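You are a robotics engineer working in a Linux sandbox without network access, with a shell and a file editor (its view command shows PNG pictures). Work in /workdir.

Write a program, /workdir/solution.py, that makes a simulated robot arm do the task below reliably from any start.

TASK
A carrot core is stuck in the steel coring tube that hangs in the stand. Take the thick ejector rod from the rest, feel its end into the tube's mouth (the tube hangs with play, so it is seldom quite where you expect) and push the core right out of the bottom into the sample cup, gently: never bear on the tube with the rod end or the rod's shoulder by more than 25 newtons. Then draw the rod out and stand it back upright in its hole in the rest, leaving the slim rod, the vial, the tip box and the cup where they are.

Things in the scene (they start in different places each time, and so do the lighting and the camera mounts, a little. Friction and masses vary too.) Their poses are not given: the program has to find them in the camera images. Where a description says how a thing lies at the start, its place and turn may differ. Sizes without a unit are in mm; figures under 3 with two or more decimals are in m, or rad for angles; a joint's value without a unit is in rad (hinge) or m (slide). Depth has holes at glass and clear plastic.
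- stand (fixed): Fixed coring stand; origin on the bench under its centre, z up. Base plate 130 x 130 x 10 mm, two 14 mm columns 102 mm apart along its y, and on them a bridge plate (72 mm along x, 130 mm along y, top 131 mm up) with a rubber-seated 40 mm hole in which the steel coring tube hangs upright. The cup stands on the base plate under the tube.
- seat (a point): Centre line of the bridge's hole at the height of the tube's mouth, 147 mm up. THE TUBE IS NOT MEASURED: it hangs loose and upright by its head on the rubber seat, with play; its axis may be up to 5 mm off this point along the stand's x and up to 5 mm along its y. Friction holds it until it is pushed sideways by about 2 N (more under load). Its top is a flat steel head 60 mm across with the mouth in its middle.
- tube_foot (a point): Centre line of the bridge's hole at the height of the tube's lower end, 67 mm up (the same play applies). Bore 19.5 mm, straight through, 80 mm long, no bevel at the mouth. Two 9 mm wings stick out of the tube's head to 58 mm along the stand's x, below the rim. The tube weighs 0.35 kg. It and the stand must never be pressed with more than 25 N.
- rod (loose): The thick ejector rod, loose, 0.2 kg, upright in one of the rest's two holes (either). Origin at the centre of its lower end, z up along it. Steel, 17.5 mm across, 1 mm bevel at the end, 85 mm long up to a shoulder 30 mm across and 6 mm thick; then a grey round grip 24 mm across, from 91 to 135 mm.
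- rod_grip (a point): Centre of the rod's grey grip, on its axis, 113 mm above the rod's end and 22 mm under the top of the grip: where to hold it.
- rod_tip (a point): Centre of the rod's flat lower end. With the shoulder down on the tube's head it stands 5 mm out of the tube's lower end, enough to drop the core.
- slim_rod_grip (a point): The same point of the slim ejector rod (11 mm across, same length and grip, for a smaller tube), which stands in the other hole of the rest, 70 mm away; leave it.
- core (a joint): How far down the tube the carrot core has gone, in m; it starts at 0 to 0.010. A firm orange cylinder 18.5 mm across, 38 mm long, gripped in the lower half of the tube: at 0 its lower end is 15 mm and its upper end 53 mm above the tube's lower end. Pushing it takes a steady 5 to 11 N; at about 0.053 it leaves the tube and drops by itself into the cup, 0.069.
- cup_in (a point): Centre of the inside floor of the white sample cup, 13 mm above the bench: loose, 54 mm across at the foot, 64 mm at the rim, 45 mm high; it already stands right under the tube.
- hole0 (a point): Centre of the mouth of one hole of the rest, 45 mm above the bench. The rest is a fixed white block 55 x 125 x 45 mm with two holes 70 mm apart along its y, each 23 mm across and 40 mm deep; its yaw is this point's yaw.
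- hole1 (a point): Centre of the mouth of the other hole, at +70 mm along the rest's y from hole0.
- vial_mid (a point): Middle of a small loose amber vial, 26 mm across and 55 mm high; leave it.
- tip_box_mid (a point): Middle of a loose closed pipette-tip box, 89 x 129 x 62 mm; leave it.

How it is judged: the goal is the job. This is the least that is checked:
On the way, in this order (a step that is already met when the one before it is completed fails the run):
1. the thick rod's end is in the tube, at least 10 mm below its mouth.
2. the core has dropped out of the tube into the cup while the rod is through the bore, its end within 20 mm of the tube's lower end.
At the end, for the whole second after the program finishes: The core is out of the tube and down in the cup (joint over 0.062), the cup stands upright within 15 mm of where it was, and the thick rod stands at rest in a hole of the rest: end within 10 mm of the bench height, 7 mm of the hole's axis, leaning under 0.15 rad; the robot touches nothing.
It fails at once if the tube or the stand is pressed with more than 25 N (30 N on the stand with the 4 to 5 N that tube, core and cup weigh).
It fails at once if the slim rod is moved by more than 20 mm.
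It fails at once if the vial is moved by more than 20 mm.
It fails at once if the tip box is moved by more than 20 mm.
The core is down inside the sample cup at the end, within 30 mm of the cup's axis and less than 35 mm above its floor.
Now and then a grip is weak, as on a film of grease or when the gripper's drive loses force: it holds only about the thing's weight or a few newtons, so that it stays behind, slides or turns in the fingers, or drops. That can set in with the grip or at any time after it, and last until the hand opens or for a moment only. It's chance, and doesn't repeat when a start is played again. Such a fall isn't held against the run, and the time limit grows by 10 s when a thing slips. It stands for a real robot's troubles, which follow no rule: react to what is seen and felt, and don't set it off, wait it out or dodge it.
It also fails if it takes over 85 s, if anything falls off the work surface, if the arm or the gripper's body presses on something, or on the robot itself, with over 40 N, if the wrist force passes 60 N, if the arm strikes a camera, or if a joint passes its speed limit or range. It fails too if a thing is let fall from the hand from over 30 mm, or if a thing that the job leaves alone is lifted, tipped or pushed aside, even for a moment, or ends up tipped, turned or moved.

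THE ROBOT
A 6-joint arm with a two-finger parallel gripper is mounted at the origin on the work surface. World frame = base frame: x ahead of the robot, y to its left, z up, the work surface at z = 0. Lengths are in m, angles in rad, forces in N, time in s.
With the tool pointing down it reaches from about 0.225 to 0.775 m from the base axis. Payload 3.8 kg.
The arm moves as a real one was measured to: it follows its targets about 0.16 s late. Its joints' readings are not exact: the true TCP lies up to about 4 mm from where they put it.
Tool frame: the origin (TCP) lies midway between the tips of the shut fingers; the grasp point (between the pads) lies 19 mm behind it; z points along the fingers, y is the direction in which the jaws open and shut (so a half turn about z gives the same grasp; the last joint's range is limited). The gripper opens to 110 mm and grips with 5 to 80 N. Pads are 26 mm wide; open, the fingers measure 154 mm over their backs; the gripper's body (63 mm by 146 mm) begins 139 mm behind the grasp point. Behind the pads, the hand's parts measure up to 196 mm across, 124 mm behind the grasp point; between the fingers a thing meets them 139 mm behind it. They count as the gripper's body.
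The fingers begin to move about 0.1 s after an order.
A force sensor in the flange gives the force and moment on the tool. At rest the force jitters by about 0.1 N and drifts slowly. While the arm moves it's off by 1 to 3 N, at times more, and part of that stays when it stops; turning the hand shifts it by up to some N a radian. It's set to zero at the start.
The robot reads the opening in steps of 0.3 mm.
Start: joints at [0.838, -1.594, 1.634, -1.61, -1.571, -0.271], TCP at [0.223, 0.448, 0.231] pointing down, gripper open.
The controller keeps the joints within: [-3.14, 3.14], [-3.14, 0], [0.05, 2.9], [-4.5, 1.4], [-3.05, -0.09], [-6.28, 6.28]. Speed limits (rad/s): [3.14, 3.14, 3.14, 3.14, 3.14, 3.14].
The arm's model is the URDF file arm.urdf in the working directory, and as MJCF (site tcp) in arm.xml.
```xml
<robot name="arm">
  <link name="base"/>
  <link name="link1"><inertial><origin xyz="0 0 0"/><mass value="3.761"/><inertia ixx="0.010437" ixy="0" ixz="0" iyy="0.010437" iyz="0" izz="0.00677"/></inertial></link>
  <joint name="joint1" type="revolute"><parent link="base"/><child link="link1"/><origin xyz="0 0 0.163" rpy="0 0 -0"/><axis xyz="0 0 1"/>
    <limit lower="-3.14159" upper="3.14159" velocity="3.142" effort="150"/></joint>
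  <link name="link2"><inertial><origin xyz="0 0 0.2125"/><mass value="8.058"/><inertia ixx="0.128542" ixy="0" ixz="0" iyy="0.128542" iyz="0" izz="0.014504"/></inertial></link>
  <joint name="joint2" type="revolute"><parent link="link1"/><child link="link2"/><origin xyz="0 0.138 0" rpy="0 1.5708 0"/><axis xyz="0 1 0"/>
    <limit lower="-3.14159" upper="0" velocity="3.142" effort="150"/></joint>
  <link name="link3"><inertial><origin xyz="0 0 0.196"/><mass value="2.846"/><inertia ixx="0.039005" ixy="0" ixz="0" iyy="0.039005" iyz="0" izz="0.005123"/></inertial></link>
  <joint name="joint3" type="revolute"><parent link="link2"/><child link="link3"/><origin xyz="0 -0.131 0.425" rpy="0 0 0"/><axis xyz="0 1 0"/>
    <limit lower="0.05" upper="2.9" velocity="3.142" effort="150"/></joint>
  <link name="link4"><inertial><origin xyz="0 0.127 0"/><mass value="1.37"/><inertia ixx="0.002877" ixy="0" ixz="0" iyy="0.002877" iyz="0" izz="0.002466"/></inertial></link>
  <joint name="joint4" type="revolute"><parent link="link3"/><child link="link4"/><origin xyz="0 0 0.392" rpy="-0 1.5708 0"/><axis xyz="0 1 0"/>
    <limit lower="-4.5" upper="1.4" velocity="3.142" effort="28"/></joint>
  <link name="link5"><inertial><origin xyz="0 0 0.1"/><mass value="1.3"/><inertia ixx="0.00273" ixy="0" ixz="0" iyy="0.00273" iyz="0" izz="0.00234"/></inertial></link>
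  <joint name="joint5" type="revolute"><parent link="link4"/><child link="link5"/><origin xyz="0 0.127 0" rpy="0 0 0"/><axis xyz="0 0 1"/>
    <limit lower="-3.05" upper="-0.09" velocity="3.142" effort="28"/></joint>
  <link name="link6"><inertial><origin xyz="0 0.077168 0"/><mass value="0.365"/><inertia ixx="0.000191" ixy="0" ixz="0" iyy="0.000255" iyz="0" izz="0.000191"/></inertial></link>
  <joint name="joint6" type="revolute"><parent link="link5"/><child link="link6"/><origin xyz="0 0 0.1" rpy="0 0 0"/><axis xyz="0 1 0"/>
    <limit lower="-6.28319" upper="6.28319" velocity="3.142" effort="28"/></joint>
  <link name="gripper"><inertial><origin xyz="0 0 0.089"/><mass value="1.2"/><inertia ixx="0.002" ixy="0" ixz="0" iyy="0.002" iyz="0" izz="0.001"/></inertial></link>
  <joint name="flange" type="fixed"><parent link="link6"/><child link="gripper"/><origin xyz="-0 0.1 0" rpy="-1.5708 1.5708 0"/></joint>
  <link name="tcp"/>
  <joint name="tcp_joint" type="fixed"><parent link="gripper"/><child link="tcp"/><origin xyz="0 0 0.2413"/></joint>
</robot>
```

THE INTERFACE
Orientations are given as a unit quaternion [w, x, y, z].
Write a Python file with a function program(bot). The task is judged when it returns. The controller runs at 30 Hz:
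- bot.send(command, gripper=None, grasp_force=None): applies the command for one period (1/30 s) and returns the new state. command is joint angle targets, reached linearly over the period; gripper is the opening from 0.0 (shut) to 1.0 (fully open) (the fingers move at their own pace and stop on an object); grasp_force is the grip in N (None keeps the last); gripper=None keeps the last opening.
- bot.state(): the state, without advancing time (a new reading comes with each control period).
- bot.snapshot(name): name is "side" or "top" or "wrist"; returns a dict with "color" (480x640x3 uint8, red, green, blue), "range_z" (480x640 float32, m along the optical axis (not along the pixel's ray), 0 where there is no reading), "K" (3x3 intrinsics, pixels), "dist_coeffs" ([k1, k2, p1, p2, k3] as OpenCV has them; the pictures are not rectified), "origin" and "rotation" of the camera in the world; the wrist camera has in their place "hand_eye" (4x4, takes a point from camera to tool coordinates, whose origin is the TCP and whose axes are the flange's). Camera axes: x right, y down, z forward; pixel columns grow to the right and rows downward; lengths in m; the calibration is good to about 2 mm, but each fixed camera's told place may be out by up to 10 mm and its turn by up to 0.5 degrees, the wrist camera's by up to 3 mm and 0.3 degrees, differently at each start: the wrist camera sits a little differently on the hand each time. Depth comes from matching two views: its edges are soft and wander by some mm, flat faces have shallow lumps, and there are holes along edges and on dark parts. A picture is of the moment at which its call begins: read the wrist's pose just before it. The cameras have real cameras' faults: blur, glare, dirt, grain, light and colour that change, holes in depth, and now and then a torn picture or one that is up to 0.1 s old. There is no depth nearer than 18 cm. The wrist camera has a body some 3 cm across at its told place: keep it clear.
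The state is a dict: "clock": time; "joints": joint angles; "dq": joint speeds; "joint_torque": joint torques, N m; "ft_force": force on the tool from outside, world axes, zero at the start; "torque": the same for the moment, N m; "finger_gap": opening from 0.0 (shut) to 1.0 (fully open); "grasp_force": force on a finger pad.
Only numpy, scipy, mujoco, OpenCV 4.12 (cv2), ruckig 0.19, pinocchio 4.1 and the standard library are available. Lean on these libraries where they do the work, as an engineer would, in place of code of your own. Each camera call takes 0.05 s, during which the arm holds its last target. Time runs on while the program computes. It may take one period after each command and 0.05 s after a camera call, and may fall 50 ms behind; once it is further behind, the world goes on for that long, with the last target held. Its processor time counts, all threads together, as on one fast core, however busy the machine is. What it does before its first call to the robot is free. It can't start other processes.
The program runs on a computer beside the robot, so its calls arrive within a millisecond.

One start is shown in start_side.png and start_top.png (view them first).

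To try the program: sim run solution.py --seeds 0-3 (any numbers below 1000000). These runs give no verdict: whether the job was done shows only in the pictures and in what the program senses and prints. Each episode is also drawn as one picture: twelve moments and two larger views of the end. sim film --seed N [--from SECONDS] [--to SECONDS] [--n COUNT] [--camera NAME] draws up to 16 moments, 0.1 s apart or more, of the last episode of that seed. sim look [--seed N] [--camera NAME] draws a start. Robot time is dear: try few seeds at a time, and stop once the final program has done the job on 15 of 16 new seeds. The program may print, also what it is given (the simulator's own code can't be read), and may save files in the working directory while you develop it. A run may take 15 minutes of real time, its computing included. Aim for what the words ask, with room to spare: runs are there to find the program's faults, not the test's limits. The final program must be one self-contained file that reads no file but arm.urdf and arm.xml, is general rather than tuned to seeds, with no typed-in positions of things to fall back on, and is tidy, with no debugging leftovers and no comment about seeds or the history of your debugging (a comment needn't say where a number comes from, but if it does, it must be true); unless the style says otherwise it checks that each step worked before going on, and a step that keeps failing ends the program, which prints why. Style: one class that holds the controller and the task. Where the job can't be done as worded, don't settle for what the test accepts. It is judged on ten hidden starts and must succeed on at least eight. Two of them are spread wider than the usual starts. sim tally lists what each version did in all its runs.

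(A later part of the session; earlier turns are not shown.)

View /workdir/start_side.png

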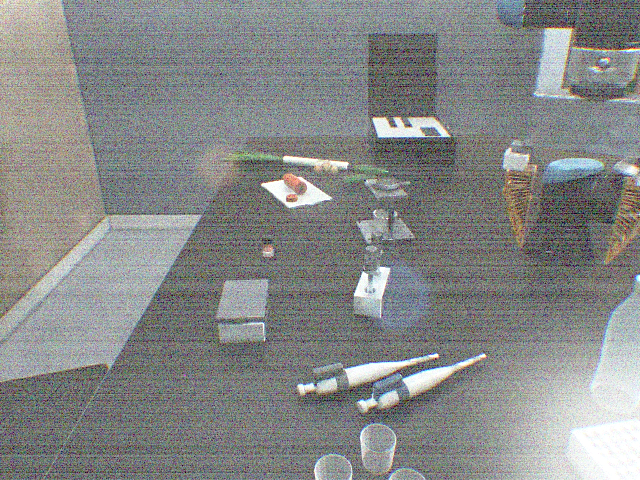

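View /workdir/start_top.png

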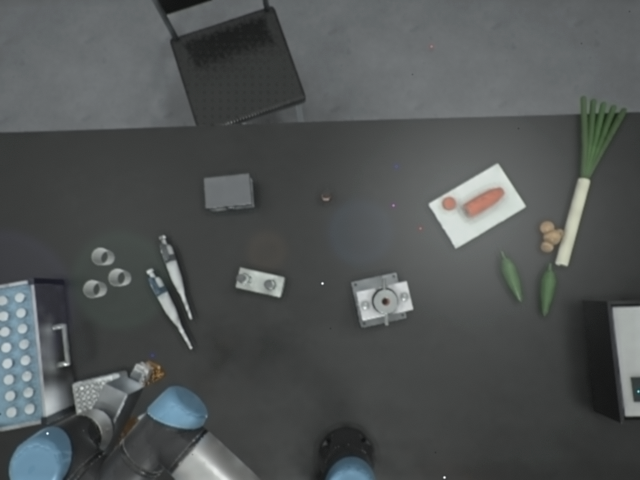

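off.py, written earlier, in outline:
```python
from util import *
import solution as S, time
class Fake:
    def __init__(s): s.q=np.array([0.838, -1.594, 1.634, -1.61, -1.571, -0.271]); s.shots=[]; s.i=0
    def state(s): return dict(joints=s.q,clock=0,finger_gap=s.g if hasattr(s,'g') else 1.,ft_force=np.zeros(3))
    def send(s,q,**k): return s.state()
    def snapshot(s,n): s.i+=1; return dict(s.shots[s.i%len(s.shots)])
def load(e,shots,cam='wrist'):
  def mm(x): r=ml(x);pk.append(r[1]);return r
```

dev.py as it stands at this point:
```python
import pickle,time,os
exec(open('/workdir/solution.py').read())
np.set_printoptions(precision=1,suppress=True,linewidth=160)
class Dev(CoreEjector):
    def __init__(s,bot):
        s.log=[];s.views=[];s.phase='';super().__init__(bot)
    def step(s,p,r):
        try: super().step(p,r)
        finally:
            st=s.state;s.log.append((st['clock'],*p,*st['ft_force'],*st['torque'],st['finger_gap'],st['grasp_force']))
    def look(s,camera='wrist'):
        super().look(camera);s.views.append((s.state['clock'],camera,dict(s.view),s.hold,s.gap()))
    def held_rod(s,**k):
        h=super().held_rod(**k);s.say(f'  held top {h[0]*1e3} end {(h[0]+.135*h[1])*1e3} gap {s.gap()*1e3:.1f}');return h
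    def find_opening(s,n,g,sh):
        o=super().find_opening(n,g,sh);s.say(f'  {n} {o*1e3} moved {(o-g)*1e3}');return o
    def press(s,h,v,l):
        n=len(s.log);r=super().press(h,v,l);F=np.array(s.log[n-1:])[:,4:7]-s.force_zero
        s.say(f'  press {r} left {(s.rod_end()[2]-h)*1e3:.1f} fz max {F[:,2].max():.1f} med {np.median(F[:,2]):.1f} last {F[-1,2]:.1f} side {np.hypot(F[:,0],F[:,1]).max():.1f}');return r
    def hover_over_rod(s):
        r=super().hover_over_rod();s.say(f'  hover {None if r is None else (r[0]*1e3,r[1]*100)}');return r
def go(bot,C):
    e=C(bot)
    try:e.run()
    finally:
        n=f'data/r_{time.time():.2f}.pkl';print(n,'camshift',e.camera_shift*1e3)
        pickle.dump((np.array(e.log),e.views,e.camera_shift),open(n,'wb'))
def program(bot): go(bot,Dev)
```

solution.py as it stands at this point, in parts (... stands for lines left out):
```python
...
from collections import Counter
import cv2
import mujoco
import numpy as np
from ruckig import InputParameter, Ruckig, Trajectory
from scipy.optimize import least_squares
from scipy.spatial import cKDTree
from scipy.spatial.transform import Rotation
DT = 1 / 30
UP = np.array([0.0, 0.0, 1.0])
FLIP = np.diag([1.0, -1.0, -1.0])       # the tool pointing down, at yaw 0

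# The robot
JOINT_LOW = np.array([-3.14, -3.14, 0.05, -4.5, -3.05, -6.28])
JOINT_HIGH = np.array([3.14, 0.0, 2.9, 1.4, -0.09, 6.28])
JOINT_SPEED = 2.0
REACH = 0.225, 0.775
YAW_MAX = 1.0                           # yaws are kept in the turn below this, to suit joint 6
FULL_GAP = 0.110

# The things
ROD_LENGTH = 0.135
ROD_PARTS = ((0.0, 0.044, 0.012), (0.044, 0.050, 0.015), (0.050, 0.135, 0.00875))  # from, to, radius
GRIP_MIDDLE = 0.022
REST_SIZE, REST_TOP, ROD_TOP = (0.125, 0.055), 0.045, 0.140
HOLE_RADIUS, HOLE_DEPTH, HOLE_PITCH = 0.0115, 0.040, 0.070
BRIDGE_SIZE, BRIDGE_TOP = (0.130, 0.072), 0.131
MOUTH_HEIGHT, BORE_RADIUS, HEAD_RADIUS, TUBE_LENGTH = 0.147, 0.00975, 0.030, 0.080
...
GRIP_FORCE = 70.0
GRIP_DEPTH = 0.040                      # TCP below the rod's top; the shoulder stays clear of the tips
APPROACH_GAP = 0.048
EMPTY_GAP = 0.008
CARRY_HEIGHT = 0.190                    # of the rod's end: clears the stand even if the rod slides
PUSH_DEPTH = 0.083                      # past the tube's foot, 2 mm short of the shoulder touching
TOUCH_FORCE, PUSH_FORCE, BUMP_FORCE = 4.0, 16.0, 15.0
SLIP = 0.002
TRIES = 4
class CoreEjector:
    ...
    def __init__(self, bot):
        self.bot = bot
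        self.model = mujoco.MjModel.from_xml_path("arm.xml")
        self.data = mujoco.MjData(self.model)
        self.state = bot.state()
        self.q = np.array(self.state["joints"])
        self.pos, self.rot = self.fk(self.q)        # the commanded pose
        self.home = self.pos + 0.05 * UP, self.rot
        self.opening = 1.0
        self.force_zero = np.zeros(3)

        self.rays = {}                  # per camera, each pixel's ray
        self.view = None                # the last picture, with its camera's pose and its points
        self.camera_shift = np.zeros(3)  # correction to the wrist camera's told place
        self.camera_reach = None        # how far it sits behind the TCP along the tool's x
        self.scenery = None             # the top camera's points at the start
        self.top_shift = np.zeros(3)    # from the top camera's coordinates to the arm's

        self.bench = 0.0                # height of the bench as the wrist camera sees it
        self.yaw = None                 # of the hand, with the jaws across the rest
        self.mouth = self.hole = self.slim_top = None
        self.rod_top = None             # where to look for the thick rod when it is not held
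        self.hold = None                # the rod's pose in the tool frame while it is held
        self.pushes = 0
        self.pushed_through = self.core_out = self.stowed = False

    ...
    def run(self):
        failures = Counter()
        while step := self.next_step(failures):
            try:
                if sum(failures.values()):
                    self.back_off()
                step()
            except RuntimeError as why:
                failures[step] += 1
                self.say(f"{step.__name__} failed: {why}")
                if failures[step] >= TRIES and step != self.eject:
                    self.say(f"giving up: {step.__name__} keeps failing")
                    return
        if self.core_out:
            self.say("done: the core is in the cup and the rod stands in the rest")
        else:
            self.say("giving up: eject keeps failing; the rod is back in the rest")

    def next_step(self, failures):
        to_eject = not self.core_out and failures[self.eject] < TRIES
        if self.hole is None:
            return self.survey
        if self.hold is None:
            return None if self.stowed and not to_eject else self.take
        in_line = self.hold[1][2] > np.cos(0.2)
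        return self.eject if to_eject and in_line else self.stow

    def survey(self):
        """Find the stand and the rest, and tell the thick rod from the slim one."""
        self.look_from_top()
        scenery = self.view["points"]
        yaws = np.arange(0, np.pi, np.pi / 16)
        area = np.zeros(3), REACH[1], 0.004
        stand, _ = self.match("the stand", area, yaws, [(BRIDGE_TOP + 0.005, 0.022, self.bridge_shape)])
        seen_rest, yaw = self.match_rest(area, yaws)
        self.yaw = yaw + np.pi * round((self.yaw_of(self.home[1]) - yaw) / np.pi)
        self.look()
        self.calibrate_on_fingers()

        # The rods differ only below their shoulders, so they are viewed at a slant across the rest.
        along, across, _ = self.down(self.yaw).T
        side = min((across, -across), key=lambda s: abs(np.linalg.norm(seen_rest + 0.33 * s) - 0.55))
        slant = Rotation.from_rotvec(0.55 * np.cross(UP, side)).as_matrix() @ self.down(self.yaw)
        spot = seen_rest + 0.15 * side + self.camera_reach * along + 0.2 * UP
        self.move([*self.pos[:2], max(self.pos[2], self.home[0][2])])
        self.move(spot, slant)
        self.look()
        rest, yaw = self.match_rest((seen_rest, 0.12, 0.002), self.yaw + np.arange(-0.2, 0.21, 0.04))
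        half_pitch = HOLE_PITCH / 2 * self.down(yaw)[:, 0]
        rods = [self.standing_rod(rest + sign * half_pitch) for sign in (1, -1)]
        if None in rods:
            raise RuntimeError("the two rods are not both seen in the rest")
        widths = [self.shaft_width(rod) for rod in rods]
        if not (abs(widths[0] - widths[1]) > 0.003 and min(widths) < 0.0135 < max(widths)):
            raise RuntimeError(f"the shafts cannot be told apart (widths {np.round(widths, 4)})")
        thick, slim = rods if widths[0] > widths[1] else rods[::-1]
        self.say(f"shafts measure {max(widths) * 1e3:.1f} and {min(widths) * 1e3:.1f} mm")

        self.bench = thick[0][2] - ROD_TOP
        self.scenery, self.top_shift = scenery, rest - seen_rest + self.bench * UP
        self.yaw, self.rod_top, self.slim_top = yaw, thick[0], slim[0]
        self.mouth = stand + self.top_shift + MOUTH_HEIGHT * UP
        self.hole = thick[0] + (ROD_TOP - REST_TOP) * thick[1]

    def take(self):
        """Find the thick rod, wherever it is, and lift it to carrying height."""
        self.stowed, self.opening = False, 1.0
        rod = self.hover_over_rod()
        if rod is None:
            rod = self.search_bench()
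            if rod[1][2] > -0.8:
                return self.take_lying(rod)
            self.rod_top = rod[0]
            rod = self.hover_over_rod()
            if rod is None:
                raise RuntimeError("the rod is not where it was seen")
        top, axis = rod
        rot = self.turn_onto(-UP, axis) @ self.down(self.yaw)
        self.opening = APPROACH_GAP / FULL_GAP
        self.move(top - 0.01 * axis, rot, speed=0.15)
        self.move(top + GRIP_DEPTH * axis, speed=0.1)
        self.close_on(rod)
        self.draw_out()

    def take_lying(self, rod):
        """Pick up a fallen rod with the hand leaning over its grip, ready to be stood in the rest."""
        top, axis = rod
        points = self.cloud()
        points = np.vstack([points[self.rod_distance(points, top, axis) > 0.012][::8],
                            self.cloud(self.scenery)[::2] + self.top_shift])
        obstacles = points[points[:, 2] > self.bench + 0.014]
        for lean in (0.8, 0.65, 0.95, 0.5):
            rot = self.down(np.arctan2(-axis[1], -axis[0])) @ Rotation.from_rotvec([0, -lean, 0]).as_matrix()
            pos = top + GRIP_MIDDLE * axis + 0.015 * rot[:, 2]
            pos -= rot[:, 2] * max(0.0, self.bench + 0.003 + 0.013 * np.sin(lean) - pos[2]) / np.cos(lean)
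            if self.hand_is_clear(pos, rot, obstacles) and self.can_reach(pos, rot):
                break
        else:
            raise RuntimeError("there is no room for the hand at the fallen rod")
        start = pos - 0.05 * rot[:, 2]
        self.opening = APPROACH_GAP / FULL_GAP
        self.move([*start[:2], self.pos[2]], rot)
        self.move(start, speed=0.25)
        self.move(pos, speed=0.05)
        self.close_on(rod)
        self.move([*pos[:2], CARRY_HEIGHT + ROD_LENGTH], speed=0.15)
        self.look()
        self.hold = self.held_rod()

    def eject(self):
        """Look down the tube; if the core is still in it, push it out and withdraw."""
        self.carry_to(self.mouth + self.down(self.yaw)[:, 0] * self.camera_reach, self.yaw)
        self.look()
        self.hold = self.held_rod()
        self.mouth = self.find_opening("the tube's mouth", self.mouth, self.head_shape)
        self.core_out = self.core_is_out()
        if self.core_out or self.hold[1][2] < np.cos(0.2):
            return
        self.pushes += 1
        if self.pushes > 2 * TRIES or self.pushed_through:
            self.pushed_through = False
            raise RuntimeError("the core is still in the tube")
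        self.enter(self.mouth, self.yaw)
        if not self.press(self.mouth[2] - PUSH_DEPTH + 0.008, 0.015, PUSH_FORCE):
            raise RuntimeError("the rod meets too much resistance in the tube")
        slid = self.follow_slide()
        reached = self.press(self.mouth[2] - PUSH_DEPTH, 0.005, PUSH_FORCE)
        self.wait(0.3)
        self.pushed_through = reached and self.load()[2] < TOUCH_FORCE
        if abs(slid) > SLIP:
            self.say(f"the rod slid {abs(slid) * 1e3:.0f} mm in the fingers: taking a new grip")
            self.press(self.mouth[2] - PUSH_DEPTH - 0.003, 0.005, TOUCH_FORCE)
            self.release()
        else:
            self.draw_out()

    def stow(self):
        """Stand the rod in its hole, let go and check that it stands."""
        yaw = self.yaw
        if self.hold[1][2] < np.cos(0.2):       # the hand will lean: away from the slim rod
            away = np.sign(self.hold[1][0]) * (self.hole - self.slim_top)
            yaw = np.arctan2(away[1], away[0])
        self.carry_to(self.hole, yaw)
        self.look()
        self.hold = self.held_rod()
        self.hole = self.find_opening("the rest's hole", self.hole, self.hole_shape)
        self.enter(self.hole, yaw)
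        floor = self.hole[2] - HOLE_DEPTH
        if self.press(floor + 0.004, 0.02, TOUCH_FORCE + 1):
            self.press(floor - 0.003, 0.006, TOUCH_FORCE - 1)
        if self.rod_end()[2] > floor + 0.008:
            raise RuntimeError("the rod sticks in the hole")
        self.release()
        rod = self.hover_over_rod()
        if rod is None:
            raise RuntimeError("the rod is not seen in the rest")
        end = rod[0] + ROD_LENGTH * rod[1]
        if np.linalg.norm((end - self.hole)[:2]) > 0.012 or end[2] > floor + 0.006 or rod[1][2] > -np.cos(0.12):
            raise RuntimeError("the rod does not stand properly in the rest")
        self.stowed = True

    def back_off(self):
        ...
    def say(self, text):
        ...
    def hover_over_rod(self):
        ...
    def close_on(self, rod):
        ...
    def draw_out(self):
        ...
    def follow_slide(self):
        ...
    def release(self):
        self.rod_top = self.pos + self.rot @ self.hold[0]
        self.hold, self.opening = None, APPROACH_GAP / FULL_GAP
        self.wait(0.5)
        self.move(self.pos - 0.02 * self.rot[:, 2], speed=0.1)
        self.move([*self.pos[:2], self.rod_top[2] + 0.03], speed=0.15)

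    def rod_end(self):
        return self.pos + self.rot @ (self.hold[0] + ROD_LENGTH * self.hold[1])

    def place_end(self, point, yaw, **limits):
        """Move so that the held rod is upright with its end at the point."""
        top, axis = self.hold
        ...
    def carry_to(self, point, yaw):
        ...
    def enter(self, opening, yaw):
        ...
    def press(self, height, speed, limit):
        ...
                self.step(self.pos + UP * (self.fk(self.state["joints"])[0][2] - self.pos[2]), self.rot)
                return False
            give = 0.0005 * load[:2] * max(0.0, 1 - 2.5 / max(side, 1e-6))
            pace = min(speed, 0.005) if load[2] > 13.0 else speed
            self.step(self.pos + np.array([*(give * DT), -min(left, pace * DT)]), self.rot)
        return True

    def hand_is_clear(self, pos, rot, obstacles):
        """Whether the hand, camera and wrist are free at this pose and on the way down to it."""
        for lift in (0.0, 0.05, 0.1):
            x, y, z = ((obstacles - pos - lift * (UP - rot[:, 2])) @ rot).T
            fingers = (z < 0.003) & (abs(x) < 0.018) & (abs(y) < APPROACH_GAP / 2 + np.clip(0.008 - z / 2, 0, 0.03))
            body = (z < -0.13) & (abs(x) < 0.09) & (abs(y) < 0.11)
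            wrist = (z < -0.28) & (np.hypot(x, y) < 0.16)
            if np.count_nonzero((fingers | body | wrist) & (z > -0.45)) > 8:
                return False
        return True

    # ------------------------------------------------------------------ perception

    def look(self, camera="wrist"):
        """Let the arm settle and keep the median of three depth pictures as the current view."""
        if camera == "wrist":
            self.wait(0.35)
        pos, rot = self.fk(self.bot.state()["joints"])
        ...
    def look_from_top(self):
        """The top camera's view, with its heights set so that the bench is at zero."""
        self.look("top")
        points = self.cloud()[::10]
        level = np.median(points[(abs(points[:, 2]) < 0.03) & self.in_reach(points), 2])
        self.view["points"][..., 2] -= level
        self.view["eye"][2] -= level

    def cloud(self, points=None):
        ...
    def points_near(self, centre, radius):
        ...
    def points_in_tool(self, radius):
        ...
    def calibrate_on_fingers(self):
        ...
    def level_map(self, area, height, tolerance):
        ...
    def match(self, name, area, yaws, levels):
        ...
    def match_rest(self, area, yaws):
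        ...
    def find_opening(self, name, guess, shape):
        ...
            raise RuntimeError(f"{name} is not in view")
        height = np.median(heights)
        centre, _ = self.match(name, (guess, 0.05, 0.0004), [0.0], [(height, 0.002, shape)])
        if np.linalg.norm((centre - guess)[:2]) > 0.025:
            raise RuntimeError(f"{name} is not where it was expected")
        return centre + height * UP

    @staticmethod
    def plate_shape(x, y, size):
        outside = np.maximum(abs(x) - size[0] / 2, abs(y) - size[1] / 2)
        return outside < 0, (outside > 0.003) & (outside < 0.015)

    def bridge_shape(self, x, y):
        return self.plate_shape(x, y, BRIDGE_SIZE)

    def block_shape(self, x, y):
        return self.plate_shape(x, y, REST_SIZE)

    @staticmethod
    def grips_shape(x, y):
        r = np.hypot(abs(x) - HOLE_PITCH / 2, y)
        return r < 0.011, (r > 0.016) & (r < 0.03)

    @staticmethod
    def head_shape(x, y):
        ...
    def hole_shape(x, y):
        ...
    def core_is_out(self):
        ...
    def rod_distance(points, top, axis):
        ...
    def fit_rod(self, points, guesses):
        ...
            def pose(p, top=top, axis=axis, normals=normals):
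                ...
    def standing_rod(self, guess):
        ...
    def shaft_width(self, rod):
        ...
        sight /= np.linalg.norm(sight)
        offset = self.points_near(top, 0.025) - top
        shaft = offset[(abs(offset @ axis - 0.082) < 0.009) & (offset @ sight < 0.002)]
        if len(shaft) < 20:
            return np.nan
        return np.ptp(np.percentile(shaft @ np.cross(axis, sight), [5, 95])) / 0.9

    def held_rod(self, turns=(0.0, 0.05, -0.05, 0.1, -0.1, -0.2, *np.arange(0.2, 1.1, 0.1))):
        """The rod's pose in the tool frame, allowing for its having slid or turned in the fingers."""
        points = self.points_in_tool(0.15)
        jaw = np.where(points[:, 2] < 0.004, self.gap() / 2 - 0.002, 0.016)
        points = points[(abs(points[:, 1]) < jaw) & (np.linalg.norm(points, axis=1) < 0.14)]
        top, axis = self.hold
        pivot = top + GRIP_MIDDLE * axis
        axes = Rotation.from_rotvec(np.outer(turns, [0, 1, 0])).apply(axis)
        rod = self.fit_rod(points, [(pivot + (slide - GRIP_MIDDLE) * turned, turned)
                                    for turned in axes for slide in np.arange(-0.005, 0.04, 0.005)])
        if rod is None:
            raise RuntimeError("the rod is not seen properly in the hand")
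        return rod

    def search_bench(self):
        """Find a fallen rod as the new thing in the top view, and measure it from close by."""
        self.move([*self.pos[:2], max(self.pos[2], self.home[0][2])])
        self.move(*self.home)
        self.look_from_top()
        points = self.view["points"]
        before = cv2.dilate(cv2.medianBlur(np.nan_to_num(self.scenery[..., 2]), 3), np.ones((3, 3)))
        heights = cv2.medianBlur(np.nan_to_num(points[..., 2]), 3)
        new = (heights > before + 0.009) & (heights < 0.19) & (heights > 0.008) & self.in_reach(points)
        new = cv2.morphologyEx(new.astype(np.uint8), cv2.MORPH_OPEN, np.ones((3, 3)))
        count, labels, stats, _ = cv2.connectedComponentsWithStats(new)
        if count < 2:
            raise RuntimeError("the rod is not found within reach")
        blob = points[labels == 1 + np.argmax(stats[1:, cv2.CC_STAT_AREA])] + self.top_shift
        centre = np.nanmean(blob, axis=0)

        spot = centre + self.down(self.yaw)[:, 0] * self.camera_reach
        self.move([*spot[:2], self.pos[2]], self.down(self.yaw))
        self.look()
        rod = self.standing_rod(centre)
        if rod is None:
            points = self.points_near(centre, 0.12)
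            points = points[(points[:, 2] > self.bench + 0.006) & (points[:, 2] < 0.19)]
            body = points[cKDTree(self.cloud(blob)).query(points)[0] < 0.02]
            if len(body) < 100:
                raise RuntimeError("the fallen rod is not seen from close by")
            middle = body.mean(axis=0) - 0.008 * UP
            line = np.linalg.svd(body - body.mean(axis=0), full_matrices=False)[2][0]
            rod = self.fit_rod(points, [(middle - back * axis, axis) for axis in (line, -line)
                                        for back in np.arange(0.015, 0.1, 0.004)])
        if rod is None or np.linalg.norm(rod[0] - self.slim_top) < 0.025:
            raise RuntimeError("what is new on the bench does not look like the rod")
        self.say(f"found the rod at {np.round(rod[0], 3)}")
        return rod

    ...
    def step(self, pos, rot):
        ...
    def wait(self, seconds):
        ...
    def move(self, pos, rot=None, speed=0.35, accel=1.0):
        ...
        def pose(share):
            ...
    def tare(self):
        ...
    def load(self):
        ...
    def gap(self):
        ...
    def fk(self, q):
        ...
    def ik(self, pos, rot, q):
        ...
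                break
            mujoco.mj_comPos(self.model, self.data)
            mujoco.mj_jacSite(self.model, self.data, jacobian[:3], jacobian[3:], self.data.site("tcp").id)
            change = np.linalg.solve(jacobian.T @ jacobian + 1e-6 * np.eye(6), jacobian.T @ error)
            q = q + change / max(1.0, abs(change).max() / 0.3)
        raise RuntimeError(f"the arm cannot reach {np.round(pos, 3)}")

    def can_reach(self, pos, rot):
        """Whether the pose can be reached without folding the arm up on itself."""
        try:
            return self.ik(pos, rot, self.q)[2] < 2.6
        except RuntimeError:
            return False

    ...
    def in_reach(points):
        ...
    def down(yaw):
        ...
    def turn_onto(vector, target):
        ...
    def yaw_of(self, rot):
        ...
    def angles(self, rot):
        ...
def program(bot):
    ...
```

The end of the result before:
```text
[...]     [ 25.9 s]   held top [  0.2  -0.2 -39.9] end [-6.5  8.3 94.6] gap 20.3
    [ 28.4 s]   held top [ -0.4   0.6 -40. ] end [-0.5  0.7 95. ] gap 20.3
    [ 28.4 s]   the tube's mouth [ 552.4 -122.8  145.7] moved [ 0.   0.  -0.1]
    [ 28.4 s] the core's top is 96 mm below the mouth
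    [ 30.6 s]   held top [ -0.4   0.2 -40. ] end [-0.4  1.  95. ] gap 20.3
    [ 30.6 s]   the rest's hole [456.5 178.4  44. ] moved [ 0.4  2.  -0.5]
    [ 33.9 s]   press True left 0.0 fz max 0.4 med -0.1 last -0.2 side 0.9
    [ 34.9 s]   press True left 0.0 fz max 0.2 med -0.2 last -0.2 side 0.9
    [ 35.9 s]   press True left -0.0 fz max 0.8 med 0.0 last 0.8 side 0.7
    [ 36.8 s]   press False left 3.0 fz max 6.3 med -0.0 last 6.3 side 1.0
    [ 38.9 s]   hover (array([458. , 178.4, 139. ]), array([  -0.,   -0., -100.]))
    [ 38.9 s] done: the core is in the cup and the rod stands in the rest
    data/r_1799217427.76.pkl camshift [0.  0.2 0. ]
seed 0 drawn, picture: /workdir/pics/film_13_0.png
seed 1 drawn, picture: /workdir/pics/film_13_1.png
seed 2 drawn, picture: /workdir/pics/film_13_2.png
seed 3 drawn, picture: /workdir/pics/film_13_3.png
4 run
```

```bash
cd /workdir; rm data/r_*; python - <<'E'
s=open('solution.py').read()
def rep(a,b):
    global s
    assert s.count(a)==1,(a,s.count(a)); s=s.replace(a,b)
rep('''        failures = Counter()
        while step := self.next_step(failures):
            try:
                if sum(failures.values()):
                    self.back_off()
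                step()
            except RuntimeError as why:
                failures[step] += 1
''','''        failures, failed = Counter(), False
        while step := self.next_step(failures):
            try:
                if failed:
                    failed = False
                    self.back_off()
                step()
            except RuntimeError as why:
                failures[step] += 1
                failed = True
''')
rep('''        in_line = self.hold[1][2] > np.cos(0.2)
        return self.eject if to_eject and in_line else self.stow
''','''        return self.eject if to_eject and self.held_in_line() else self.stow
''')
a=s.index("        if self.core_out or self.hold[1][2]"); b=s.index("    def stow(self)")
s=s[:a]+'''        if self.core_out or not self.held_in_line():
            return
        if self.pushes >= TRIES:
            raise RuntimeError(f"the core is still in the tube after {self.pushes} pushes")
        self.enter(self.mouth, self.yaw)
        end = self.mouth[2] - PUSH_DEPTH - 0.002 * self.pushes
        self.pushes += 1

        # The push pauses twice to check the grip, so that the shoulder never lands unexpectedly.
        slid = 0.0
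        for height in (self.mouth[2] - 0.045, self.mouth[2] - 0.075):
            if not self.press(height, 0.015, PUSH_FORCE):
                raise RuntimeError("the rod meets too much resistance in the tube")
            steady = max(0.0, self.load()[2])
            slid += abs(self.follow_slide())
        reached = self.press(end, 0.005, min(PUSH_FORCE, steady + 5.0))
        self.pushed_through = reached and self.load()[2] < TOUCH_FORCE
        if slid > SLIP:
            self.say(f"the rod slid {slid * 1e3:.0f} mm in the fingers: taking a new grip")
            self.press(end - 0.003, 0.005, TOUCH_FORCE)
            self.release()
        else:
            self.draw_out()

'''+s[b:]
rep("        if self.hold[1][2] < np.cos(0.2):       # the hand","        if not self.held_in_line():             # the hand")
rep('''    def rod_end(self):''','''    def held_in_line(self):
        return self.hold[1][2] > np.cos(0.2)

    def rod_end(self):''')
open('solution.py','w').write(s)
d=open('dev.py').read()
d=d.replace("s.views.append((s.state['clock'],camera,dict(s.view),s.hold,s.gap()))","s.views=s.views[-1:]+[(s.state['clock'],camera,dict(s.view),s.hold,s.gap())]")
d=d.replace("    def held_rod(","""    def say(s,t):
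        super().say(t)
        if 'failed' in t:
            n=f'data/f_{time.time():.2f}.pkl';print('   ',n);pickle.dump((s.views,s.scenery),open(n,'wb'))
    def held_rod(""").replace("pickle.dump((np.array(e.log),e.views,e.camera_shift)","pickle.dump((np.array(e.log),e.camera_shift)")
open('dev.py','w').write(d)
E
cat > dev_drop.py <<'E'
exec(open('/workdir/dev.py').read())
class Bot:
    def __init__(s,b): s.b=b; s.n=0; s.state=b.state; s.snapshot=b.snapshot
    def send(s,q,gripper,grasp_force):
        if s.n>0: s.n-=1; gripper=.27
        return s.b.send(q,gripper=gripper,grasp_force=grasp_force)
class D(Dev):
    done=False
    def step(s,p,r):
        if not s.done and s.hold is not None and p[2]>.27 and p[1]<.08: s.done=True; s.bot.n=9; s.say('INJECT drop')
        super().step(p,r)
def program(bot): go(Bot(bot),D)
E
sim run dev_drop.py --seeds 4-5
```

```text
seed 4: ran (71.98 s, 1.32 s of it while the program computed)
  peaks (forces smoothed over 0.04 s; joint_speed as a share of its limit): {'wrist_N': 4.17, 'joint_speed': 0.6}
  printed:
    [  4.3 s] shafts measure 16.4 and 10.4 mm
    [  6.2 s]   hover (array([532.7, 176.5, 134.2]), array([  -0.,   -0., -100.]))
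    [  9.1 s]   held top [ -0.2   0.  -40.1] end [-0.7  0.9 94.8] gap 20.6
    [ 11.4 s] INJECT drop
    [ 11.9 s] eject failed: the rod has slipped out of the fingers
        data/f_1799217782.81.pkl
    [ 15.2 s]   hover None
    [ 21.2 s] found the rod at [ 0.5 -0.1  0. ]
    [ 28.6 s]   held top [  9.2  -0.  -20.4] end [-76.4  -0.   83.9] gap 20.3
    [ 30.7 s]   held top [  9.1  -0.2 -20.3] end [-77.3  -0.1  83.4] gap 20.3
    [ 30.7 s]   the rest's hole [531.5 174.9  38.8] moved [-4.4 -4.  -1. ]
    [ 33.9 s]   press True left 0.0 fz max 0.4 med 0.0 last 0.0 side 0.6
    [ 34.9 s]   press True left 0.0 fz max 0.5 med -0.0 last -0.0 side 0.9
    [ 36.0 s]   press True left -0.0 fz max 0.3 med 0.1 last 0.0 side 0.6
    [ 36.6 s]   press False left 4.3 fz max 5.9 med -0.0 last 5.9 side 0.6
    [ 39.3 s]   hover (array([532.2, 177.9, 134.2]), array([  -0.,   -0., -100.]))
    [ 40.1 s]   hover (array([531.7, 177.4, 134.1]), array([  -0.,   -0., -100.]))
    [ 42.9 s]   held top [ -0.2  -0.1 -40.2] end [-0.9  0.8 94.7] gap 20.6
    [ 46.7 s]   held top [ -0.3   0.1 -40.3] end [-0.7  0.3 94.7] gap 20.6
    [ 46.7 s]   the tube's mouth [ 591.2 -101.2  140.5] moved [ 7.2 -3.2 -1.2]
    [ 46.7 s] the core's top is 36 mm below the mouth
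    [ 49.6 s]   press True left 0.0 fz max 0.5 med 0.1 last 0.1 side 0.6
    [ 50.6 s]   press True left 0.0 fz max 0.4 med -0.0 last -0.5 side 0.7
    [ 52.6 s]   press True left 0.0 fz max 2.5 med 0.0 last 2.1 side 0.9
    [ 53.0 s]   held top [  0.   -0.3 -40.3] end [-2.2  1.1 94.7] gap 20.6
    [ 55.1 s]   press True left 0.0 fz max 3.0 med 2.3 last 2.1 side 1.6
    [ 55.5 s]   held top [ -0.4  -0.2 -40.3] end [ 0.   0.7 94.7] gap 20.6
    [ 57.2 s]   press True left 0.0 fz max 1.9 med 0.0 last 0.1 side 0.9
    [ 58.0 s]   held top [ -0.2  -0.3 -40.2] end [-0.8  0.4 94.8] gap 20.6
    [ 60.4 s]   held top [ -0.1  -0.2 -40.3] end [-0.7  0.5 94.7] gap 20.6
    [ 60.4 s]   the tube's mouth [ 591.6 -100.8  140.5] moved [ 0.4  0.4 -0. ]
    [ 60.4 s] the core's top is 96 mm below the mouth
    [ 62.5 s]   held top [ -0.2  -0.3 -40.3] end [-0.5  0.8 94.7] gap 20.6
    [ 62.5 s]   the rest's hole [531.9 177.3  38.1] moved [ 0.4  2.4 -0.7]
    [ 65.8 s]   press True left 0.0 fz max 0.2 med -0.0 last 0.1 side 0.6
    [ 66.8 s]   press True left 0.0 fz max 0.4 med -0.0 last 0.0 side 0.8
    [ 67.8 s]   press True left -0.0 fz max 0.3 med -0.1 last -0.0 side 0.8
    [ 68.4 s]   press False left 4.3 fz max 6.4 med -0.1 last 6.4 side 1.7
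    [ 70.5 s]   hover (array([533. , 177. , 134.2]), array([  -0.,   -0., -100.]))
    [ 70.5 s] done: the core is in the cup and the rod stands in the rest
    data/r_1799217992.88.pkl camshift [ 0.  -0.1  0. ]
seed 5: ran (7.51 s, 3.08 s of it while the program computed)
  peaks (forces smoothed over 0.04 s; joint_speed as a share of its limit): {'wrist_N': 1.05, 'joint_speed': 0.12}
  printed:
    [  2.0 s] survey failed: the arm cannot reach [0.7 0.1 0.2]
        data/f_1799217716.88.pkl
    [  3.3 s] survey failed: the arm cannot reach [0.7 0.1 0.2]
        data/f_1799217743.04.pkl
    [  4.7 s] survey failed: the arm cannot reach [0.7 0.1 0.2]
        data/f_1799217759.61.pkl
    [  6.1 s] survey failed: the arm cannot reach [0.7 0.1 0.2]
        data/f_1799217774.91.pkl
    [  6.1 s] giving up: survey keeps failing
    data/r_1799217775.83.pkl camshift [0.  0.7 0. ]
seed 4 drawn, picture: /workdir/pics/film_15_4.png
seed 5 drawn, picture: /workdir/pics/film_15_5.png
2 run
```

```bash
cd /workdir; sim film --seed 4 --from 11 --to 40 --n 16
```

View /workdir/pics/film_15_4.png

```text
picture: /workdir/pics/part_0_4.png
```

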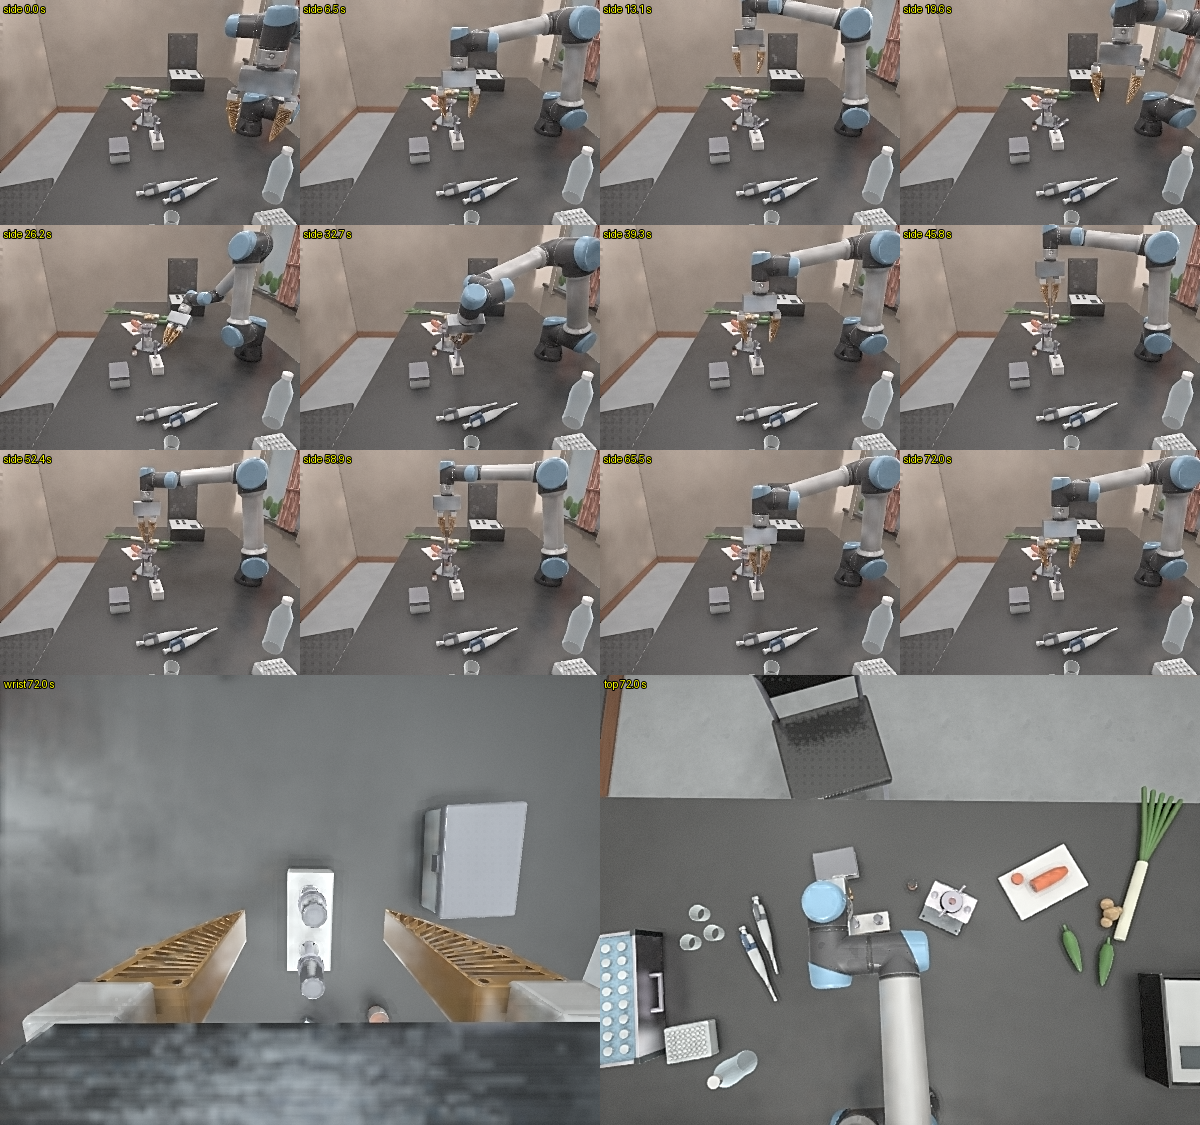

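```bash
cd /workdir; rm data/f_*; python - <<'E'
s=open('solution.py').read()
def rep(a,b):
    global s
    assert s.count(a)==1,(a,s.count(a)); s=s.replace(a,b)
a=s.index("    def survey(self)"); b=s.index("        rest, yaw = self.match_rest((seen_rest")
s=s[:a]+'''    def survey(self):
        """Find the stand and the rest, and tell the thick rod from the slim one."""
        self.look_from_top()
        self.scenery = self.view["points"]
        yaws = np.arange(0, np.pi, np.pi / 16)
        area = np.zeros(3), REACH[1], 0.004
        stand, _ = self.match("the stand", area, yaws, [(BRIDGE_TOP + 0.005, 0.022, self.bridge_shape)])
        seen_rest, yaw = self.match_rest(area, yaws)
        self.yaw = yaw + np.pi * round((self.yaw_of(self.home[1]) - yaw) / np.pi)
        self.look()
        self.calibrate_on_fingers()

        self.move(*self.home)
        self.move(*self.viewpoint(seen_rest))
        self.look()
'''+s[b:]
rep('''        self.scenery, self.top_shift = scenery, rest - seen_rest + self.bench * UP
''','''        self.top_shift = rest - seen_rest + self.bench * UP
''')
rep('''    def take(self):''','''    def viewpoint(self, rest):
        """A pose for a slanting view of both rods' shafts; each call gives a different one."""
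        poses = []
        for turn in (0.0, 0.4, -0.4, 0.8, -0.8):
            along, across, _ = self.down(self.yaw + turn).T
            for side in (across, -across):
                rot = Rotation.from_rotvec(0.4 * np.cross(UP, side)).as_matrix() @ self.down(self.yaw + turn)
                pos = rest + 0.19 * side + self.camera_reach * along + 0.195 * UP
                if self.has_room(pos, rot, FULL_GAP, self.obstacles()):
                    wrist_radius = np.linalg.norm((pos - WRIST_LENGTH * rot[:, 2])[:2])
                    poses.append((abs(wrist_radius - 0.45) + 0.1 * abs(turn), pos, rot))
        if not poses:
            raise RuntimeError("there is no place from which to view the rods")
        poses.sort(key=lambda pose: pose[0])
        self.viewings += 1
        return poses[(self.viewings - 1) % len(poses)][1:]

    def take(self):''')
rep("        self.pushes = 0\n","        self.viewings = self.pushes = 0\n")
rep("FULL_GAP = 0.110\n","FULL_GAP = 0.110\nWRIST_LENGTH = 0.341                    # from the TCP back to the axis of joint 5\n")
rep('''        points = np.vstack([points[self.rod_distance(points, top, axis) > 0.012][::8],
                            self.cloud(self.scenery)[::2] + self.top_shift])
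        obstacles = points[points[:, 2] > self.bench + 0.014]
''','''        obstacles = self.obstacles(points[self.rod_distance(points, top, axis) > 0.012][::8])
''')
rep("if self.hand_is_clear(pos, rot, obstacles) and self.can_reach(pos, rot):","if self.has_room(pos, rot, APPROACH_GAP, obstacles):")
a=s.index("    def hand_is_clear"); b=s.index("    # ------------------------------------------------------------------ perception")
s=s[:a]+'''    def obstacles(self, more=np.empty((0, 3))):
        """Points of what stands on the bench, from the first top view and any more that are given."""
        points = np.vstack([self.cloud(self.scenery)[::2] + self.top_shift, more])
        return points[(points[:, 2] > self.bench + 0.014) & (points[:, 2] < self.bench + 0.2)]

    def has_room(self, pos, rot, gap, obstacles):
        """Whether the arm reaches a pose at ease, with hand and wrist free there and on the way down."""
        try:
            q = self.ik(pos, rot, self.q)
        except RuntimeError:
            return False
        if not 0.4 < q[2] < 2.6 or np.linalg.norm((pos - WRIST_LENGTH * rot[:, 2])[:2]) < REACH[0]:
            return False
        self.fk(q)
        wrist = [self.data.body(name).xpos for name in ("link4", "link5", "link6", "gripper")]
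        hit = np.any([np.linalg.norm(obstacles - link, axis=1) < 0.085 for link in wrist], axis=0)
        for lift in (0.0, 0.05, 0.1):
            x, y, z = ((obstacles - pos - lift * (UP - rot[:, 2])) @ rot).T
            fingers = (abs(x) < 0.018) & (abs(y) < gap / 2 + np.clip(0.008 - z / 2, 0, 0.03))
            body = (z < -0.12) & (x > -0.095) & (x < 0.045) & (abs(y) < 0.11)
            hit |= (fingers | body) & (z < 0.003) & (z > -0.26)
        return np.count_nonzero(hit) < 8

'''+s[b:]
a=s.index("    def can_reach"); b=s.index("    @staticmethod\n    def in_reach")
s=s[:a]+s[b:]
rep('''        self.move([*self.pos[:2], max(self.pos[2], self.home[0][2])])
        self.move(*self.home)
        self.look_from_top()
        points''','''        self.look_from_top()
        points''')
rep('''        """The top camera's view, with its heights set so that the bench is at zero."""
''','''        """The top camera's view with the arm out of the way, its heights counted from the bench."""
        if np.linalg.norm((self.pos - self.home[0])[:2]) > 0.01:
            self.move([*self.pos[:2], max(self.pos[2], self.home[0][2])])
            self.move(*self.home)
''')
rep('''self.say(f"found the rod at {np.round(rod[0], 3)}")''','''self.say(f"found the rod at x = {rod[0][0]:.3f}, y = {rod[0][1]:.3f}")''')
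open('solution.py','w').write(s)
E
cat > off3.py <<'E'
from off import *
e=S.CoreEjector(Fake());e.camera_reach=.069
d=pickle.load(open(sorted(glob.glob('data/s0*'))[0],'rb'));load(e,d['top'],'top');e.scenery=e.view['points']
p0,r0,q0=e.pos,e.rot,e.q
bad=0;t=time.process_time();n=0;mx=0
class St:
    pass
for x in(.3,.38,.46,.54,.62,.7):
  for y in(0,.15,.3):
    for dy in(-1.2,-.6,0,.6,1.2):
        e.pos,e.rot,e.q=p0,r0,q0;e.viewings=0;yaw=-np.pi/2+dy;e.yaw=yaw+np.pi*round((e.yaw_of(r0)-yaw)/np.pi);n+=1
        try:
            e.move(*e.home);p,r=e.viewpoint(np.array([x,y,0]));e.move(p,r);q=e.q;e.move([x,y,.17],e.down(e.yaw))
            if dy==0:print(x,y,dy,p,q)
        except RuntimeError as w:print(x,y,dy,w)
print((time.process_time()-t)/n)
# false peaks of the top matches
yaws=np.arange(0,np.pi,np.pi/16);area=np.zeros(3),.775,.004
ml=cv2.minMaxLoc;sc=[]
def mm(x): sc.append(x);return ml(x)
cv2.minMaxLoc=mm
def two():
    m=np.max(sc,0);sc.clear();_,a,_,l=ml(m);cv2.circle(m,l,15,0,-1);return round(a,2),round(ml(m)[1],2)
for f in sorted(glob.glob('data/s0*')):
    e.pos,e.rot,e.q=p0,r0,q0
    load(e,pickle.load(open(f,'rb'))['top'],'top');e.match('s',area,yaws,[(.136,.022,e.bridge_shape)]);a=two();e.match_rest(area,yaws);print(a,two())
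E
python off3.py
```

```text
0.3 0 0 [ 0.49  -0.069  0.195] [-0.3258 -1.2649  1.3203 -1.2453 -1.6958 -1.8725]
0.3 0.15 0 [ 0.3829 -0.0344  0.195 ] [-0.5417 -1.59    1.6941 -1.2868 -1.4712 -1.3321]
0.3 0.3 0 [0.3829 0.1156 0.195 ] [-0.2428 -1.6344  1.7469 -1.3388 -1.3634 -1.0498]
0.38 0 0 [ 0.2971 -0.1844  0.195 ] [-1.3365 -1.9808  2.0352 -1.4024 -1.2358 -3.7451]
0.38 0.15 0 [0.1981 0.2382 0.195 ] [ 0.8713 -1.9737  2.0769 -1.6316 -1.9687  0.1091]
0.38 0.3 0 [0.1781 0.3104 0.195 ] [ 1.0438 -1.9227  2.071  -1.7727 -1.9674 -0.1377]
0.46 0 0 [ 0.3771 -0.1844  0.195 ] [-1.1194 -1.8376  1.9637 -1.5535 -1.1961 -3.5174]
0.46 0.15 0 [0.2781 0.2382 0.195 ] [ 0.7045 -1.8811  2.0377 -1.7554 -1.9699 -0.072 ]
0.46 0.3 0 [0.2581 0.3104 0.195 ] [ 0.8585 -1.8603  2.0498 -1.8895 -1.9504 -0.3371]
0.54 0 0 [ 0.4571 -0.1844  0.195 ] [-0.9504 -1.6796  1.8555 -1.6713 -1.1776 -3.3363]
0.54 0.15 0 [0.3581 0.2382 0.195 ] [ 0.5788 -1.7574  1.9611 -1.855  -1.963  -0.208 ]
0.54 0.3 0 [0.3381 0.3104 0.195 ] [ 0.7102 -1.7607  1.991  -1.9868 -1.9271 -0.4942]
0.62 0 0 [ 0.4719 -0.1375  0.195 ] [-0.8404 -1.8304  2.0307 -1.9074 -1.1936 -2.7851]
0.62 0.15 0 [ 0.5371 -0.0344  0.195 ] [-0.5775 -1.663   1.8813 -1.8702 -1.1787 -2.9322]
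0.62 0.3 0 [0.4181 0.3104 0.195 ] [ 0.5954 -1.6379  1.8961 -2.0552 -1.9036 -0.6135]
0.7 0 0 [ 0.5519 -0.1375  0.195 ] [-0.7047 -1.6377  1.8861 -2.0069 -1.2155 -2.6417]
0.7 0.15 0 [0.4981 0.1604 0.195 ] [ 0.1983 -1.7156  1.9925 -2.1838 -1.7919 -1.0101]
0.7 0.3 0 [0.51  0.231 0.195] [ 0.2418 -1.6795  1.9749 -2.2557 -1.6642 -1.3475]
0.2070212975777778
(0.72, 0.27) (0.58, 0.26)
(0.75, 0.28) (0.64, 0.26)
(0.75, 0.28) (0.62, 0.27)
(0.74, 0.27) (0.62, 0.27)
(0.75, 0.29) (0.61, 0.26)
(0.75, 0.28) (0.6, 0.25)
```

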